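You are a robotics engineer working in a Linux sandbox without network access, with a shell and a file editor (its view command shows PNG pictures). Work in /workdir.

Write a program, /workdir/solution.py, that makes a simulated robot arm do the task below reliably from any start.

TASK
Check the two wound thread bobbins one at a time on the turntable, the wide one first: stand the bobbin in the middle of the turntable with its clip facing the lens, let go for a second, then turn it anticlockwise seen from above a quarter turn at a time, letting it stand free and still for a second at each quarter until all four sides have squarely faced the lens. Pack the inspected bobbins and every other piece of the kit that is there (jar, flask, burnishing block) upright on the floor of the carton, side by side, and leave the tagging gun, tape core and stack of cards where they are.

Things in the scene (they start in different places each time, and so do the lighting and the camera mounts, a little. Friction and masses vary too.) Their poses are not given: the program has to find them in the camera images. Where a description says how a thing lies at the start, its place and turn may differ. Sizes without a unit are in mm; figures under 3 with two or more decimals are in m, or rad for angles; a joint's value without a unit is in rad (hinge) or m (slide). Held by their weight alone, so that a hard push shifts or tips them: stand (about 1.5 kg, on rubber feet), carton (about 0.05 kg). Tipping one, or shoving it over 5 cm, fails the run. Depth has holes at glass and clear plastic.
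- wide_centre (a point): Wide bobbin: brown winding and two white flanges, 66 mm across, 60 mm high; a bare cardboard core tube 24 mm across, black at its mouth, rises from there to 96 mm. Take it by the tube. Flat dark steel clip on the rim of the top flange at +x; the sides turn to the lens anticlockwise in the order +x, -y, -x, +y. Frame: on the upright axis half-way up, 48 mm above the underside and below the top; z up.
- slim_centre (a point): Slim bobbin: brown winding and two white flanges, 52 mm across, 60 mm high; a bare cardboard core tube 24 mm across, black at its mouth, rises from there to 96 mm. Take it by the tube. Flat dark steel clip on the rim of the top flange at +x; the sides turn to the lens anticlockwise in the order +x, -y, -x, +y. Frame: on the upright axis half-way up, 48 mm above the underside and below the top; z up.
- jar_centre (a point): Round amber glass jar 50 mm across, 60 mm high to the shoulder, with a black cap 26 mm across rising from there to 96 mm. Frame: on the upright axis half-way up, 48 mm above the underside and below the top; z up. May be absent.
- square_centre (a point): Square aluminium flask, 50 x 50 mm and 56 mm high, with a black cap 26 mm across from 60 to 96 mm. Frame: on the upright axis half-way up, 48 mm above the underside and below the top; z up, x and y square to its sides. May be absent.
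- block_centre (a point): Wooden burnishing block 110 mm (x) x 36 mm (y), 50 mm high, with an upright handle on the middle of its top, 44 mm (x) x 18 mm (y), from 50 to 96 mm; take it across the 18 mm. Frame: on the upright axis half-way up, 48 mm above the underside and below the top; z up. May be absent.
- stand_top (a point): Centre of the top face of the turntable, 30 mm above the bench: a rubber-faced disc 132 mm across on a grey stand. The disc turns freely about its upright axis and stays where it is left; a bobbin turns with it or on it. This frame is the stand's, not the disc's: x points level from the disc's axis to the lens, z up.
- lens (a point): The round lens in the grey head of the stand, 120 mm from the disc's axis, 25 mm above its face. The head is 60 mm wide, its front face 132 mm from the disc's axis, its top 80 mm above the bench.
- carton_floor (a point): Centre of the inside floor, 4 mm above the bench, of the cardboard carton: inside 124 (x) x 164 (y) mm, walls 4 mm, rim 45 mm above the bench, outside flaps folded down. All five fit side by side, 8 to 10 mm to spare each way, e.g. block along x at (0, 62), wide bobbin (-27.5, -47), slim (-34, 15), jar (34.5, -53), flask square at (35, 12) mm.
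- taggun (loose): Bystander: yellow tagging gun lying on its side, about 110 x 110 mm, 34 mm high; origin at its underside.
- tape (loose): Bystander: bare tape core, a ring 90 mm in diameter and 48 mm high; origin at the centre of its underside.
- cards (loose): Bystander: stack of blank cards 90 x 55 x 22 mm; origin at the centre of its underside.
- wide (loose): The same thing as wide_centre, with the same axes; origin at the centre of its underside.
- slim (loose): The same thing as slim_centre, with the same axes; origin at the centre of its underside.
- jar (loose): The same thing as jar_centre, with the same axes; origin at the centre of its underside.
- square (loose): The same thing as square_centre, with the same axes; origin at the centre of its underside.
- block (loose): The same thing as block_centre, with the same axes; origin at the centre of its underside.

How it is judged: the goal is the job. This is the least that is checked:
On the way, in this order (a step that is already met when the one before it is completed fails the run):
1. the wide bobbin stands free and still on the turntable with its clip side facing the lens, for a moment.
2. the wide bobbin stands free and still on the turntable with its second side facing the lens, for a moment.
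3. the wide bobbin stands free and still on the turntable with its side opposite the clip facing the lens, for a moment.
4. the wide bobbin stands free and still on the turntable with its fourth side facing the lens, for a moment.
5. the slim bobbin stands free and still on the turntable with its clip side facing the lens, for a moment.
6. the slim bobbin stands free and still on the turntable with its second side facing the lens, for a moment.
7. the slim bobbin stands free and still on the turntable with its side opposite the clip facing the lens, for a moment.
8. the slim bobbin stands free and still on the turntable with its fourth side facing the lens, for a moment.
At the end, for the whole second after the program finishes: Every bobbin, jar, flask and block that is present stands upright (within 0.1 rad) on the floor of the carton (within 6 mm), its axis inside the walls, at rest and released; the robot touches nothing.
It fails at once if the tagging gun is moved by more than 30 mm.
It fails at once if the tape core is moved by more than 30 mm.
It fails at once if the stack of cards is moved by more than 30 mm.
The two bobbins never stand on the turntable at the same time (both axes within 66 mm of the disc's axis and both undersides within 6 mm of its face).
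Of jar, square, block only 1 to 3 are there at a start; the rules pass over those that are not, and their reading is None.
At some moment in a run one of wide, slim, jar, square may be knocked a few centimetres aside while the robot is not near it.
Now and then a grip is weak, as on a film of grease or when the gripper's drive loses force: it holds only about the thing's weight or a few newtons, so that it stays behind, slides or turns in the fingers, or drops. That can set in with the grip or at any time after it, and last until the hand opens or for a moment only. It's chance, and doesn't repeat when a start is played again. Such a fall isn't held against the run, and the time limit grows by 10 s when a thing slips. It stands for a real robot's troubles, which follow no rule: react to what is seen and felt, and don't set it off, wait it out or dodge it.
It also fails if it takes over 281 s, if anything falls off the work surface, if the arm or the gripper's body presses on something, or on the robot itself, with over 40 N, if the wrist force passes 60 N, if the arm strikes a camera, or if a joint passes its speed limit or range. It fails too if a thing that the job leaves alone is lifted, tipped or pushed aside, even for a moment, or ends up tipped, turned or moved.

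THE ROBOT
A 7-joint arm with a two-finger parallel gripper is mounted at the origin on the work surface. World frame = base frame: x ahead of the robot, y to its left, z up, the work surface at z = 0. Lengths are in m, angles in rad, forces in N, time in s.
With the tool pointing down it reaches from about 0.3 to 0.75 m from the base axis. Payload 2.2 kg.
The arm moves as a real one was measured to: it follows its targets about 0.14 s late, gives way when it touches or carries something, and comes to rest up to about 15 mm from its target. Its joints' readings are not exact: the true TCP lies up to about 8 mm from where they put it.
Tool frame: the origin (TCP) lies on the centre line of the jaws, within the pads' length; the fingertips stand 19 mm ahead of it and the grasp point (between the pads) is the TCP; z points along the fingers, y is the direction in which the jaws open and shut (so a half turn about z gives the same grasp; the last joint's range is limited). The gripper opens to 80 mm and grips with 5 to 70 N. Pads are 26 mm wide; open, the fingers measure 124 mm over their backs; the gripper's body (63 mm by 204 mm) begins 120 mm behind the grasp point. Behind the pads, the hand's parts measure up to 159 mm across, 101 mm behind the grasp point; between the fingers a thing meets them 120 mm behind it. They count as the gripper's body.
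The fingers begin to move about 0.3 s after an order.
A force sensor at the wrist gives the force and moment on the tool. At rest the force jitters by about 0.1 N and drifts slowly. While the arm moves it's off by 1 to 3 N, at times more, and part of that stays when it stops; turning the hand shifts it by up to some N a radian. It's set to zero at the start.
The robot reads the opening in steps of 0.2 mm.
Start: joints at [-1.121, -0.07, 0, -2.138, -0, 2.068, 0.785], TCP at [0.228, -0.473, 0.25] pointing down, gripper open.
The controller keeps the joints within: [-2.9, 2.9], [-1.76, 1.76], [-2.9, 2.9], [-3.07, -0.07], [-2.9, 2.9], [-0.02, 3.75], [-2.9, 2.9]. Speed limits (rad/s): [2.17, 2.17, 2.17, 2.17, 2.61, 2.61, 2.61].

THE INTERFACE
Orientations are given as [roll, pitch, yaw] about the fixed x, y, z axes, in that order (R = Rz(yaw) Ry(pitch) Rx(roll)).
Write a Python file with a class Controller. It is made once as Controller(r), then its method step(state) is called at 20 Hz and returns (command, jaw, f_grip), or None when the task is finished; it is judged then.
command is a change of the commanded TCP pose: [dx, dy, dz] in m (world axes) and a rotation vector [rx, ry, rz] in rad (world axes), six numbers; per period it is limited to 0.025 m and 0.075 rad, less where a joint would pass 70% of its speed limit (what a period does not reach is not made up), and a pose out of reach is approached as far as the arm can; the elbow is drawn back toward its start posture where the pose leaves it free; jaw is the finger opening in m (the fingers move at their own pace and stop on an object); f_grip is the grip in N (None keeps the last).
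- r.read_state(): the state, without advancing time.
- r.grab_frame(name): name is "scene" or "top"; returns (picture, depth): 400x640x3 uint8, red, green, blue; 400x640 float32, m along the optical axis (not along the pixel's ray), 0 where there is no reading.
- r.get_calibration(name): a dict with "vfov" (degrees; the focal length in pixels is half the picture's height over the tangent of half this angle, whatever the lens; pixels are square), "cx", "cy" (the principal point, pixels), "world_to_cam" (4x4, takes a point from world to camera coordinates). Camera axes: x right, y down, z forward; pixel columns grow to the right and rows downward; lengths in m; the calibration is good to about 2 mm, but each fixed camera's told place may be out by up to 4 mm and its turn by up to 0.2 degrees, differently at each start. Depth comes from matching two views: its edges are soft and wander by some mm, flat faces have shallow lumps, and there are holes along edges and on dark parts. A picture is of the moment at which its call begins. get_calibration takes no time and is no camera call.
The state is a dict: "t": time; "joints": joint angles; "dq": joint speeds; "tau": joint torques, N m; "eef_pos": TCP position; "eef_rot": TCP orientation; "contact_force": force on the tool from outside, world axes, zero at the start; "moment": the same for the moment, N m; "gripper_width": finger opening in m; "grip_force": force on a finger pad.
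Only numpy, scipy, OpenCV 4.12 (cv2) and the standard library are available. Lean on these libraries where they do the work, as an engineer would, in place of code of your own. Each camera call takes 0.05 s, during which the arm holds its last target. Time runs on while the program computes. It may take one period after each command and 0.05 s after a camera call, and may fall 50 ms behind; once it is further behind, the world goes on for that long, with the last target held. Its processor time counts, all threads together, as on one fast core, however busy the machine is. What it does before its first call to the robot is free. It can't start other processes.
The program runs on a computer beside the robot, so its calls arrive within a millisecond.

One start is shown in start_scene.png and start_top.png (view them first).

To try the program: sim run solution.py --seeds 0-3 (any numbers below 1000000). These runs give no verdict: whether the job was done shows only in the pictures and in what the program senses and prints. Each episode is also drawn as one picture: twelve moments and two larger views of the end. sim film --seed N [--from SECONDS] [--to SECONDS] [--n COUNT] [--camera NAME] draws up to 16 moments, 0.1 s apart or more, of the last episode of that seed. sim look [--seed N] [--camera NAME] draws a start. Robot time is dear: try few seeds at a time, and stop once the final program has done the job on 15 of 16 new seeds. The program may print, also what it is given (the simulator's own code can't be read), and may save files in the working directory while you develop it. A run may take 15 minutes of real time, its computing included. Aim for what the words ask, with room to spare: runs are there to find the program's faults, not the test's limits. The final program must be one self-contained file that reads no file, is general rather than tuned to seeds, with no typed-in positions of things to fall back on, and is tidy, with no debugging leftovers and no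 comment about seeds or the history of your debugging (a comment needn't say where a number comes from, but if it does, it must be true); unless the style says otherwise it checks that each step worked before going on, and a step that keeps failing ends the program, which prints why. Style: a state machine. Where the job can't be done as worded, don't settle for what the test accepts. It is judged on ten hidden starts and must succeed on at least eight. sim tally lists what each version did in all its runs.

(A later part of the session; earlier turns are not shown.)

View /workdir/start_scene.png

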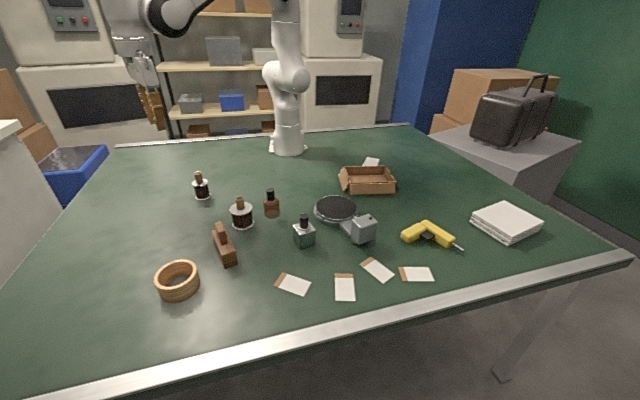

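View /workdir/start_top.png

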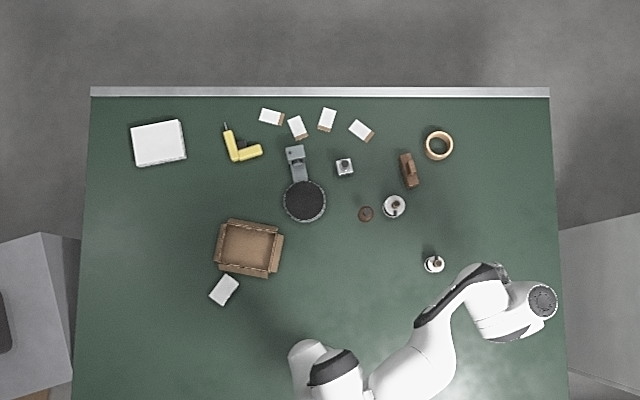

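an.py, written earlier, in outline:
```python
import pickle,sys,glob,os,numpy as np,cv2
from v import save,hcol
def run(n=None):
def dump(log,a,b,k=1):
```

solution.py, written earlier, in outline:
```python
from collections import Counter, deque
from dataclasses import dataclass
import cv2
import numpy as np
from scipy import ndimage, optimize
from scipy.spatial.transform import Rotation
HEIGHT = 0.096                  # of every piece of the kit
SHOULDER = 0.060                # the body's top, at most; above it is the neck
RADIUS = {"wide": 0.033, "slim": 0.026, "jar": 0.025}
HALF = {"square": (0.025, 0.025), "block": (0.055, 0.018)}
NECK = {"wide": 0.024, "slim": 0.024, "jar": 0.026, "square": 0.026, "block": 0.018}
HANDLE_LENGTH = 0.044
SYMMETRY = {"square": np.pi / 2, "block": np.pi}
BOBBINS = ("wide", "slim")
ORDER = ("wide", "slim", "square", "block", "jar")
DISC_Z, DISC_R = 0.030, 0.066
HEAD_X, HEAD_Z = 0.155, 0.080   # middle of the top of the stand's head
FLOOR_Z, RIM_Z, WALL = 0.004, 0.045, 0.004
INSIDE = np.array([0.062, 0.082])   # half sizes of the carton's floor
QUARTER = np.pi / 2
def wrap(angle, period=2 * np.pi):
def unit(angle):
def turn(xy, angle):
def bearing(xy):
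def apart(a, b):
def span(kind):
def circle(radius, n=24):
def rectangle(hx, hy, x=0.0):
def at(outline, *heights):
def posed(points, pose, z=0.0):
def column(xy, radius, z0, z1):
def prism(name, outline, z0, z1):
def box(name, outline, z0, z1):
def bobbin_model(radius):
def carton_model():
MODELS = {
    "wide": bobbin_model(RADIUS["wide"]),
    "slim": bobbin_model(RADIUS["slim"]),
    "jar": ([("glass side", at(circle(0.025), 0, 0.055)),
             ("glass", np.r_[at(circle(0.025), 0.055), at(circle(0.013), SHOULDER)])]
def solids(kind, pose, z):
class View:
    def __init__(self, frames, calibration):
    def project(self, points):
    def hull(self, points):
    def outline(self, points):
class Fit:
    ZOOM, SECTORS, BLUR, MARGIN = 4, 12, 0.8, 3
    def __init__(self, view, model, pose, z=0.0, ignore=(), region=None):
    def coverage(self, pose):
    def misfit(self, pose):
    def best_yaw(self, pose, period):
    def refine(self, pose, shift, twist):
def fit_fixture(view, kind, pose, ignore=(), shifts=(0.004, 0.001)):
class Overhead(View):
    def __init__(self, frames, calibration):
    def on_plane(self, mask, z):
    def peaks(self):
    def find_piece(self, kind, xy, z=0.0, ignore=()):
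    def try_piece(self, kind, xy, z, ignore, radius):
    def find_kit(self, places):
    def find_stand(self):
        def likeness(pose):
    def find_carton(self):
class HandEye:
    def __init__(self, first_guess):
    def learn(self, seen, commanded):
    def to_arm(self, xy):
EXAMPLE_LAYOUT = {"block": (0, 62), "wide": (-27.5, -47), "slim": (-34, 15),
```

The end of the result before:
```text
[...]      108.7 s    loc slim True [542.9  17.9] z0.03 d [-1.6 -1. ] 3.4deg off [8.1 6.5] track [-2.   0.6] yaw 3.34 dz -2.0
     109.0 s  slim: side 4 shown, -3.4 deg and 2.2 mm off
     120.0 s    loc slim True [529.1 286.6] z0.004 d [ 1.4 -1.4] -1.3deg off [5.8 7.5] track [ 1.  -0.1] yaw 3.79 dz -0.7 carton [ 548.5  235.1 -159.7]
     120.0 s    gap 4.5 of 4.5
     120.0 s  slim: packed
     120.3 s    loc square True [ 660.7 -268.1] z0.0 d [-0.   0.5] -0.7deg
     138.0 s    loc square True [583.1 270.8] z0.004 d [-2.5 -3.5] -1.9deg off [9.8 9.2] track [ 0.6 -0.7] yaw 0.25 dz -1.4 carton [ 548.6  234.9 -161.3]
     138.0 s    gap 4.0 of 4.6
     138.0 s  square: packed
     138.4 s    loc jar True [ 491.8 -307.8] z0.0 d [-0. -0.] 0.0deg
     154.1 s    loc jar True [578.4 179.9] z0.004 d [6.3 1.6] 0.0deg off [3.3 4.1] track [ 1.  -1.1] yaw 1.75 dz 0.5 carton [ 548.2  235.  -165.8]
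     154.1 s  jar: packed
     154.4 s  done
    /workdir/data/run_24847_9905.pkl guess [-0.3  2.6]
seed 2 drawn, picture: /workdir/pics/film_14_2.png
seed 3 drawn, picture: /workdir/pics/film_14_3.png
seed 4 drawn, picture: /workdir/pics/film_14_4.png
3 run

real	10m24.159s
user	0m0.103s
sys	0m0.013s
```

```bash
cd /workdir; python3 -c "
from an import *
import solution as S
for n in ('25059','24844','24847'):
    log,fr,ev=run(n); w=np.array([l[0]['wall'] for l in log]); t=np.array([l[0]['t'] for l in log]); print(n,'wall',w[-1]-w[0],'sim',t[-1], 'per-step pct',np.percentile(np.diff(w),[10,50,90,99]).round(2))
    hold=np.array([l[5] is not None for l in log])[:-1]; print('held',np.diff(w)[hold].mean(),'free',np.diff(w)[~hold].mean())
    P=[e[1] for e in ev if isinstance(e[1],tuple)][0][5]; sq=[p for p in P if p[0]=='square'][0][1]
    out=[]
    for tt,c,rgb,dep,cal in fr:
        if c=='top':
            V=S.Overhead([(rgb,dep)],cal); d=min(S.apart(p,sq) for p in V.peaks()); out.append('%d:%d'%(tt,d*1e3))
    print(' '.join(out))
    for k in S.ORDER:
        f=[l[0]['contact_force'][2] for l in log if l[6]==k and l[4][:2]==['set_down','lower']]
        g=[l[0]['gripper_width'] for l in log if l[6]==k and l[4][:2]==['set_down','lower']]
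        if f: print(k,np.median(f).round(1),np.round(np.percentile(g,[0,50,100]),4))
    print('low grip',[(round(l[0]['t'],1),round(l[0]['grip_force'])) for l in log[::6] if l[5] and l[0]['grip_force']<27 and l[4][0]!='pick'])
log,fr,ev=run('25059'); dump(log,197.4,198.7,2); plot(log,153,216)
"
```

View /workdir/pics/film_14_2.png

View /workdir/o1.png

```text
25059 wall 610.1896357536316 sim 215.45 per-step pct [0.08 0.1  0.13 2.15]
held 0.158278342513811 free 0.13753063785988567
0:5 0:1 18:3 25:2 33:3 40:4 48:4 55:43 62:43 72:44 80:42 80:43 97:44 104:43 112:42 120:42 127:42 133:46 141:41 153:44 153:39 170:153 170:149 188:150 188:151 200:153 215:148 215:148
wide -2.4 [0.02   0.0201 0.0212]
slim -1.6 [0.02   0.02   0.0201]
square -2.1 [0.022 0.022 0.022]
block -1.6 [0.0161 0.0161 0.0161]
jar -1.1 [0.0219 0.0219 0.0219]
low grip [(198.2, 12)]
24844 wall 394.17012453079224 sim 150.8833 per-step pct [0.08 0.1  0.13 1.76]
held 0.1462340814210636 free 0.1271098298811234
0:3 0:7 17:2 24:4 31:5 37:43 45:46 50:45 58:42 64:42 75:42 75:42 92:41 100:43 108:42 116:44 121:42 133:43 133:43 150:168 150:151
wide -2.6 [0.02   0.0201 0.0201]
slim -2.6 [0.02 0.02 0.02]
square -2.2 [0.022 0.022 0.022]
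low grip []
24847 wall 397.5814621448517 sim 154.375 per-step pct [0.08 0.1  0.13 1.68]
held 0.1340835112827132 free 0.12959015919428055
0:5 0:5 18:6 25:3 33:6 41:3 49:4 59:3 59:5 77:5 85:7 93:5 100:3 108:4 119:5 120:7 138:177 138:178 154:208 154:215
wide -2.4 [0.0212 0.0212 0.0212]
slim -1.6 [0.0212 0.0212 0.0212]
square -2.3 [0.0233 0.0233 0.0233]
jar -2.1 [0.0233 0.0233 0.0233]
low grip []
197.49 [ 352.9 -354.7   92.8] y-1.55 e [-0.   0.   0.1] F [-0.6 -0.4  0.2] w50.0 0.0 pick.grasp.close
197.59 [ 353.  -354.5   92.8] y-1.55 e [-0.2 -0.1  0.2] F [-0.6 -0.7  0.3] w50.0 0.0 pick.grasp.close
197.69 [ 353.2 -354.3   92.7] y-1.55 e [-0.3 -0.3  0.2] F [-0.5 -0.8 -0.2] w43.8 0.0 pick.grasp.close
197.79 [ 353.3 -354.2   92.7] y-1.55 e [-0.5 -0.5  0.3] F [-0.7 -0.7 -0.1] w34.3 0.0 pick.grasp.close
197.89 [ 353.2 -354.1   92.6] y-1.55 e [-0.4 -0.6  0.3] F [-0.6 -1.1  0.1] w24.3 6.3 pick.grasp.close
197.99 [ 353.2 -354.    92.6] y-1.55 e [-0.4 -0.6  0.3] F [-0.4 -1.   0.1] w22.1 30.0 pick.grasp.close
198.09 [ 353.2 -354.1   92.7] y-1.55 e [-0.4 -0.6  0.3] F [-0.5 -0.7 -0.4] w22.4 22.3 carry.move
198.19 [ 353.2 -354.3   93.3] y-1.55 e [-0.3 -0.3  0.7] F [-0.6 -0.7 -1.4] w23.4 11.6 carry.move
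198.29 [ 352.4 -353.4   97.7] y-1.55 e [ 0.5 -1.2  6.2] F [-0.1 -0.2 -2.3] w23.3 11.4 carry.move
198.39 [ 351.4 -352.3  110.8] y-1.55 e [ 1.4 -2.4 12.1] F [-0.3 -0.  -1.2] w21.9 11.4 carry.move
198.49 [ 352.3 -353.2  133.2] y-1.55 e [ 0.5 -1.5 12.2] F [ 0.4 -0.7 -0.5] w6.3 0.0 recover.open
198.59 [ 354.6 -355.1  156.7] y-1.55 e [-1.6  1.   8.6] F [ 0.5 -1.4  3.5] w0.7 0.0 recover.open
198.69 [ 354.4 -355.4  165.8] y-1.55 e [ -1.8   1.9 -15.3] F [-0.3 -1.   2. ] w0.5 0.0 recover.open
```

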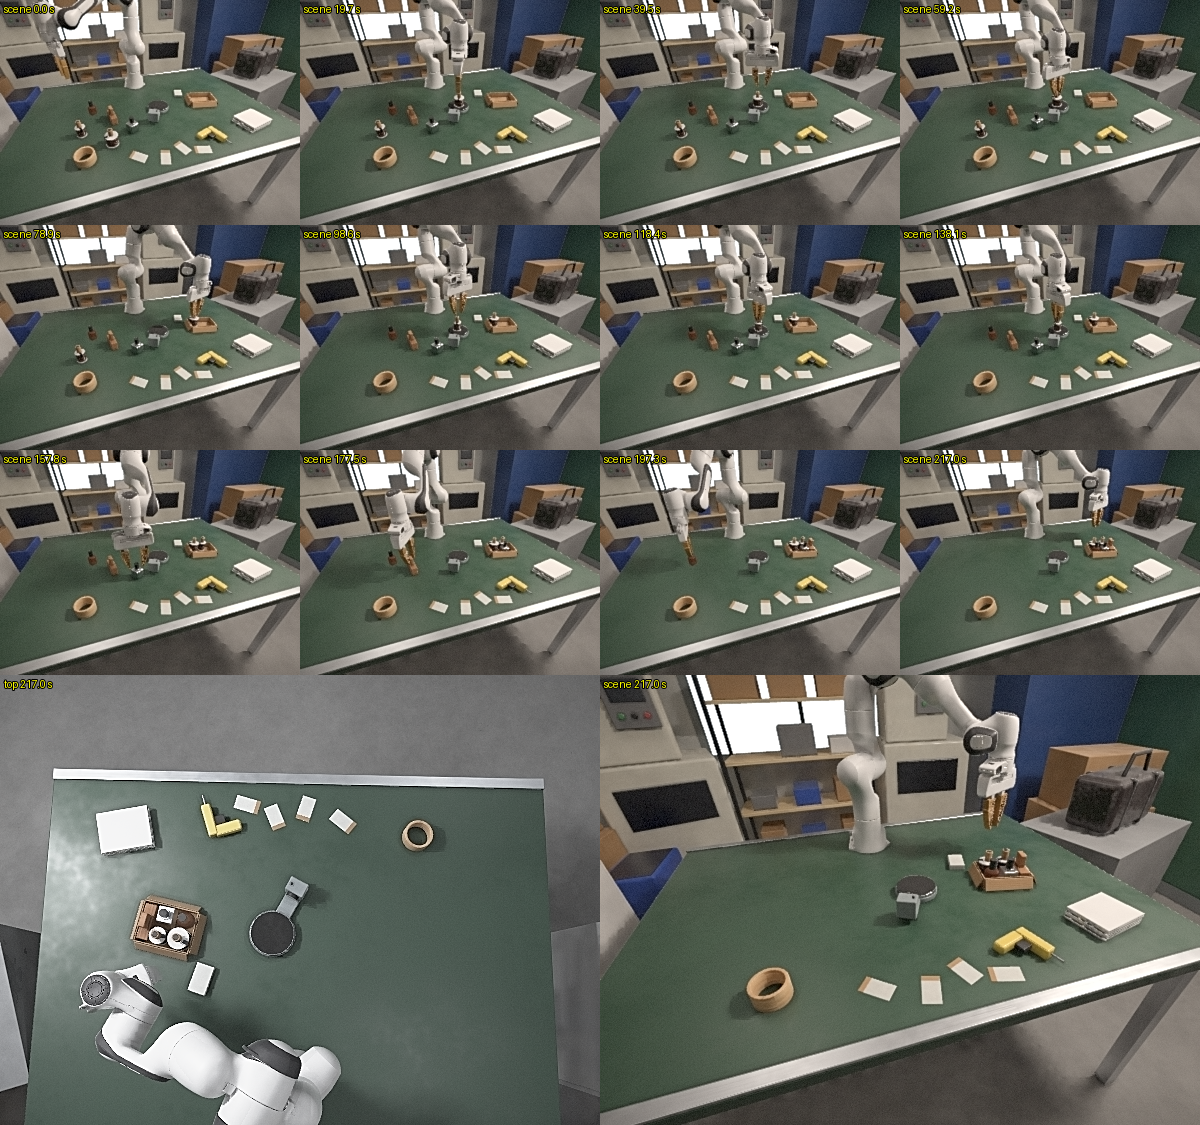

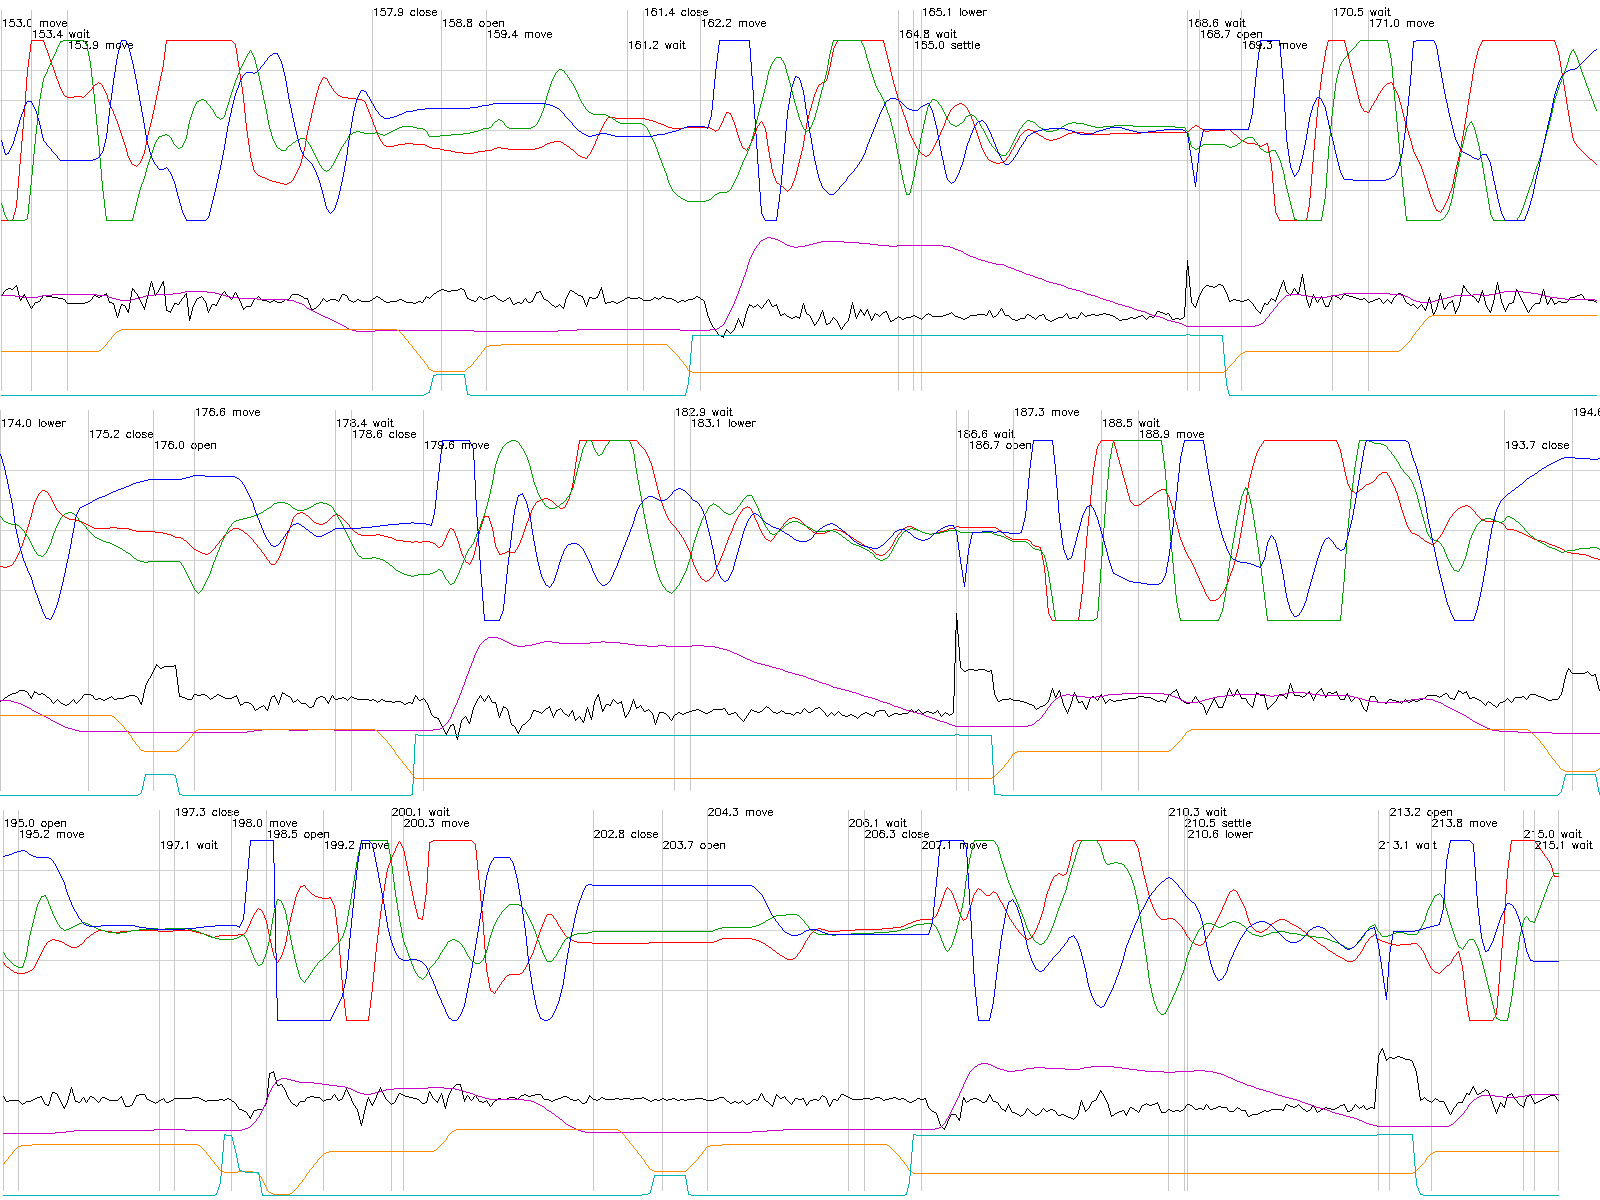

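```bash
cd /workdir; cat > ik.py <<'E'
import numpy as np
from scipy.spatial.transform import Rotation as R
A=[0,0,0,.0825,-.0825,0,.088];D=[.333,0,.316,0,.384,0,0];AL=np.pi/2*np.array([0,-1,1,1,-1,1,1])
Q0=np.array([-1.121,-.0706,0,-2.1382,0,2.0679,.785]);LO=np.array([-2.9,-1.76,-2.9,-3.07,-2.9,-.02,-2.9]);HI=np.array([2.9,1.76,2.9,-.07,2.9,3.75,2.9])
def fk(q,L):
    T=np.eye(4);F=[]
    for a,d,al,t in zip(A,D,AL,q):
        c,s,ca,sa=np.cos(t),np.sin(t),np.cos(al),np.sin(al)
        T=T@np.array([[c,-s,0,a],[s*ca,c*ca,-sa,-d*sa],[s*sa,c*sa,ca,d*ca],[0,0,0,1]]);F.append(T)
    E=np.eye(4);E[:3,:3]=R.from_euler('z',-np.pi/4).as_matrix();E[2,3]=L
    return T@E,F
L=fk(Q0,0)[0][2,3]-.25027
def go(q,a,b,n=40):
    m=9;sp=0
    for u in np.r_[np.linspace(0,1,n),np.ones(10)]:
        g=a+(b-a)*u;q1=q.copy()
        for _ in range(2):
            T,F=fk(q,L);e=np.r_[g[:3]-T[:3,3],(R.from_euler('xyz',[np.pi,g[4],g[3]])*R.from_matrix(T[:3,:3]).inv()).as_rotvec()]
            J=np.array([np.r_[np.cross(f[:3,2],T[:3,3]-f[:3,3]),f[:3,2]] for f in F]).T;P=J.T@np.linalg.inv(J@J.T+1e-4*np.eye(6))
            n0=np.zeros(7);n0[2]=-q[2]*.05
            q=np.clip(q+P@e+(np.eye(7)-P@J)@n0,LO,HI)
        m=min(m,(q-LO).min(),(HI-q).min());sp=max(sp,abs(q-q1).max())
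    return q,m,np.linalg.norm(e),sp,min(f[2,3] for f in F[3:])
if __name__=='__main__':
  print(L,fk(Q0,L)[0][:3,3])
  home=np.array([.5,0,.2,0,0]);qh=Q0.copy();qh[0]=0;qh=go(qh,home,home)[0]
  for r in(.33,.42,.52,.62,.7):
    print('r',r)
    for lean in(0,45,90,135,180,225,270,315):
        s=''
        for th in(25,45,60):
          best=[]
          for fl in (0,1):
            yaw=np.radians((lean+180*fl+100)%360-100)
            b=np.array([r,0,.04,yaw,np.radians(th)*(-1)**fl]);mid=b.copy();mid[4]=0;mid[2]=.2
            q=go(qh,home,mid,15)[0];q,m,e,sp,zl=go(q,mid,b,20);best.append('%4d:%s'%(np.degrees(yaw),'%.2f'%m if e<.003 else ' -- '))
          s+=' | %d '%th+' '.join(best)
        print('  lean',str(lean).rjust(3),s)
E
OMP_NUM_THREADS=1 python3 ik.py; python3 -c "
from an import *
import solution as S
log,fr,ev=run('24326'); t,c,rgb,dep,cal=fr[-1]; V=S.Overhead([(rgb,dep)],cal)
up=lambda x:cv2.resize(x[160:260,260:360],None,fx=6,fy=6,interpolation=cv2.INTER_CUBIC)
save('o2.png',np.hstack([up(rgb),up(hcol(V.height,V.area))]))"
```

View /workdir/o2.png

```text
0.29329414255188735 [ 0.22825662 -0.47277295  0.25027001]
r 0.33
  lean   0  | 25    0:0.27  180:0.27 | 45    0:0.27  180:0.27 | 60    0:0.27  180:0.27
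  lean  45  | 25   45:0.27  225:0.00 | 45   45:0.27  225:0.00 | 60   45:0.27  225:0.00
  lean  90  | 25   90:0.18  -90: --  | 45   90:0.22  -90: --  | 60   90:0.23  -90: -- 
  lean 135  | 25  135:0.00  -45: --  | 45  135:0.00  -45: --  | 60  135:0.00  -45: -- 
  lean 180  | 25  180: --     0: --  | 45  180: --     0: --  | 60  180: --     0: -- 
  lean 225  | 25  225: --    45: --  | 45  225: --    45: --  | 60  225: --    45:0.00
  lean 270  | 25  -90:0.18   90:0.18 | 45  -90:0.22   90:0.21 | 60  -90:0.23   90:0.23
  lean 315  | 25  -45:0.27  135:0.27 | 45  -45:0.27  135:0.27 | 60  -45:0.27  135:0.27
r 0.42
  lean   0  | 25    0:0.52  180:0.52 | 45    0:0.52  180:0.52 | 60    0:0.52  180:0.52
  lean  45  | 25   45:0.52  225:0.00 | 45   45:0.52  225:0.00 | 60   45:0.52  225:0.00
  lean  90  | 25   90:0.46  -90: --  | 45   90:0.48  -90: --  | 60   90:0.50  -90: -- 
  lean 135  | 25  135:0.26  -45:0.03 | 45  135:0.23  -45: --  | 60  135:0.21  -45: -- 
  lean 180  | 25  180:0.07    0:0.07 | 45  180: --     0: --  | 60  180: --     0: -- 
  lean 225  | 25  225: --    45:0.26 | 45  225: --    45:0.22 | 60  225: --    45:0.20
  lean 270  | 25  -90:0.46   90:0.45 | 45  -90:0.48   90:0.48 | 60  -90:0.50   90:0.49
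  lean 315  | 25  -45:0.52  135:0.52 | 45  -45:0.52  135:0.52 | 60  -45:0.52  135:0.52
r 0.52
  lean   0  | 25    0:0.84  180:0.54 | 45    0:0.84  180:0.54 | 60    0: --   180: -- 
  lean  45  | 25   45:0.84  225:0.00 | 45   45:0.84  225:0.00 | 60   45:0.72  225:0.00
  lean  90  | 25   90:0.78  -90: --  | 45   90:0.81  -90: --  | 60   90:0.82  -90: -- 
  lean 135  | 25  135:0.57  -45:0.24 | 45  135:0.54  -45: --  | 60  135:0.53  -45: -- 
  lean 180  | 25  180:0.37    0:0.37 | 45  180: --     0: --  | 60  180: --     0: -- 
  lean 225  | 25  225: --    45:0.57 | 45  225: --    45:0.54 | 60  225: --    45:0.53
  lean 270  | 25  -90:0.54   90:0.78 | 45  -90:0.54   90:0.81 | 60  -90:0.54   90:0.82
  lean 315  | 25  -45:0.84  135:0.84 | 45  -45:0.84  135:0.84 | 60  -45:0.72  135:0.72
r 0.62
  lean   0  | 25    0:0.89  180:0.55 | 45    0: --   180: --  | 60    0: --   180: -- 
  lean  45  | 25   45:1.00  225:0.00 | 45   45:0.56  225: --  | 60   45: --   225: -- 
  lean  90  | 25   90:1.16  -90:0.01 | 45   90:1.07  -90: --  | 60   90:0.91  -90: -- 
  lean 135  | 25  135:0.88  -45:0.52 | 45  135:0.85  -45: --  | 60  135:0.83  -45: -- 
  lean 180  | 25  180:0.55    0:0.55 | 45  180: --     0: --  | 60  180: --     0: -- 
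  lean 225  | 25  225: --    45:0.88 | 45  225: --    45:0.84 | 60  225: --    45:0.83
  lean 270  | 25  -90:0.55   90:1.16 | 45  -90:0.55   90:1.07 | 60  -90:0.55   90:0.91
  lean 315  | 25  -45:1.00  135:1.00 | 45  -45:0.56  135:0.56 | 60  -45: --   135: -- 
r 0.7
  lean   0  | 25    0: --   180: --  | 45    0: --   180: --  | 60    0: --   180: -- 
  lean  45  | 25   45:0.63  225: --  | 45   45: --   225: --  | 60   45: --   225: -- 
  lean  90  | 25   90:0.99  -90:0.13 | 45   90:0.84  -90: --  | 60   90:0.66  -90: -- 
  lean 135  | 25  135:1.04  -45:0.73 | 45  135:1.02  -45: --  | 60  135:1.07  -45: -- 
  lean 180  | 25  180:0.57    0:0.69 | 45  180:0.07    0:0.07 | 60  180: --     0: -- 
  lean 225  | 25  225: --    45:1.03 | 45  225: --    45:0.99 | 60  225: --    45:1.05
  lean 270  | 25  -90:0.56   90:0.99 | 45  -90:0.56   90:0.84 | 60  -90:0.56   90:0.66
  lean 315  | 25  -45:0.63  135:0.63 | 45  -45: --   135: --  | 60  -45: --   135: --
```

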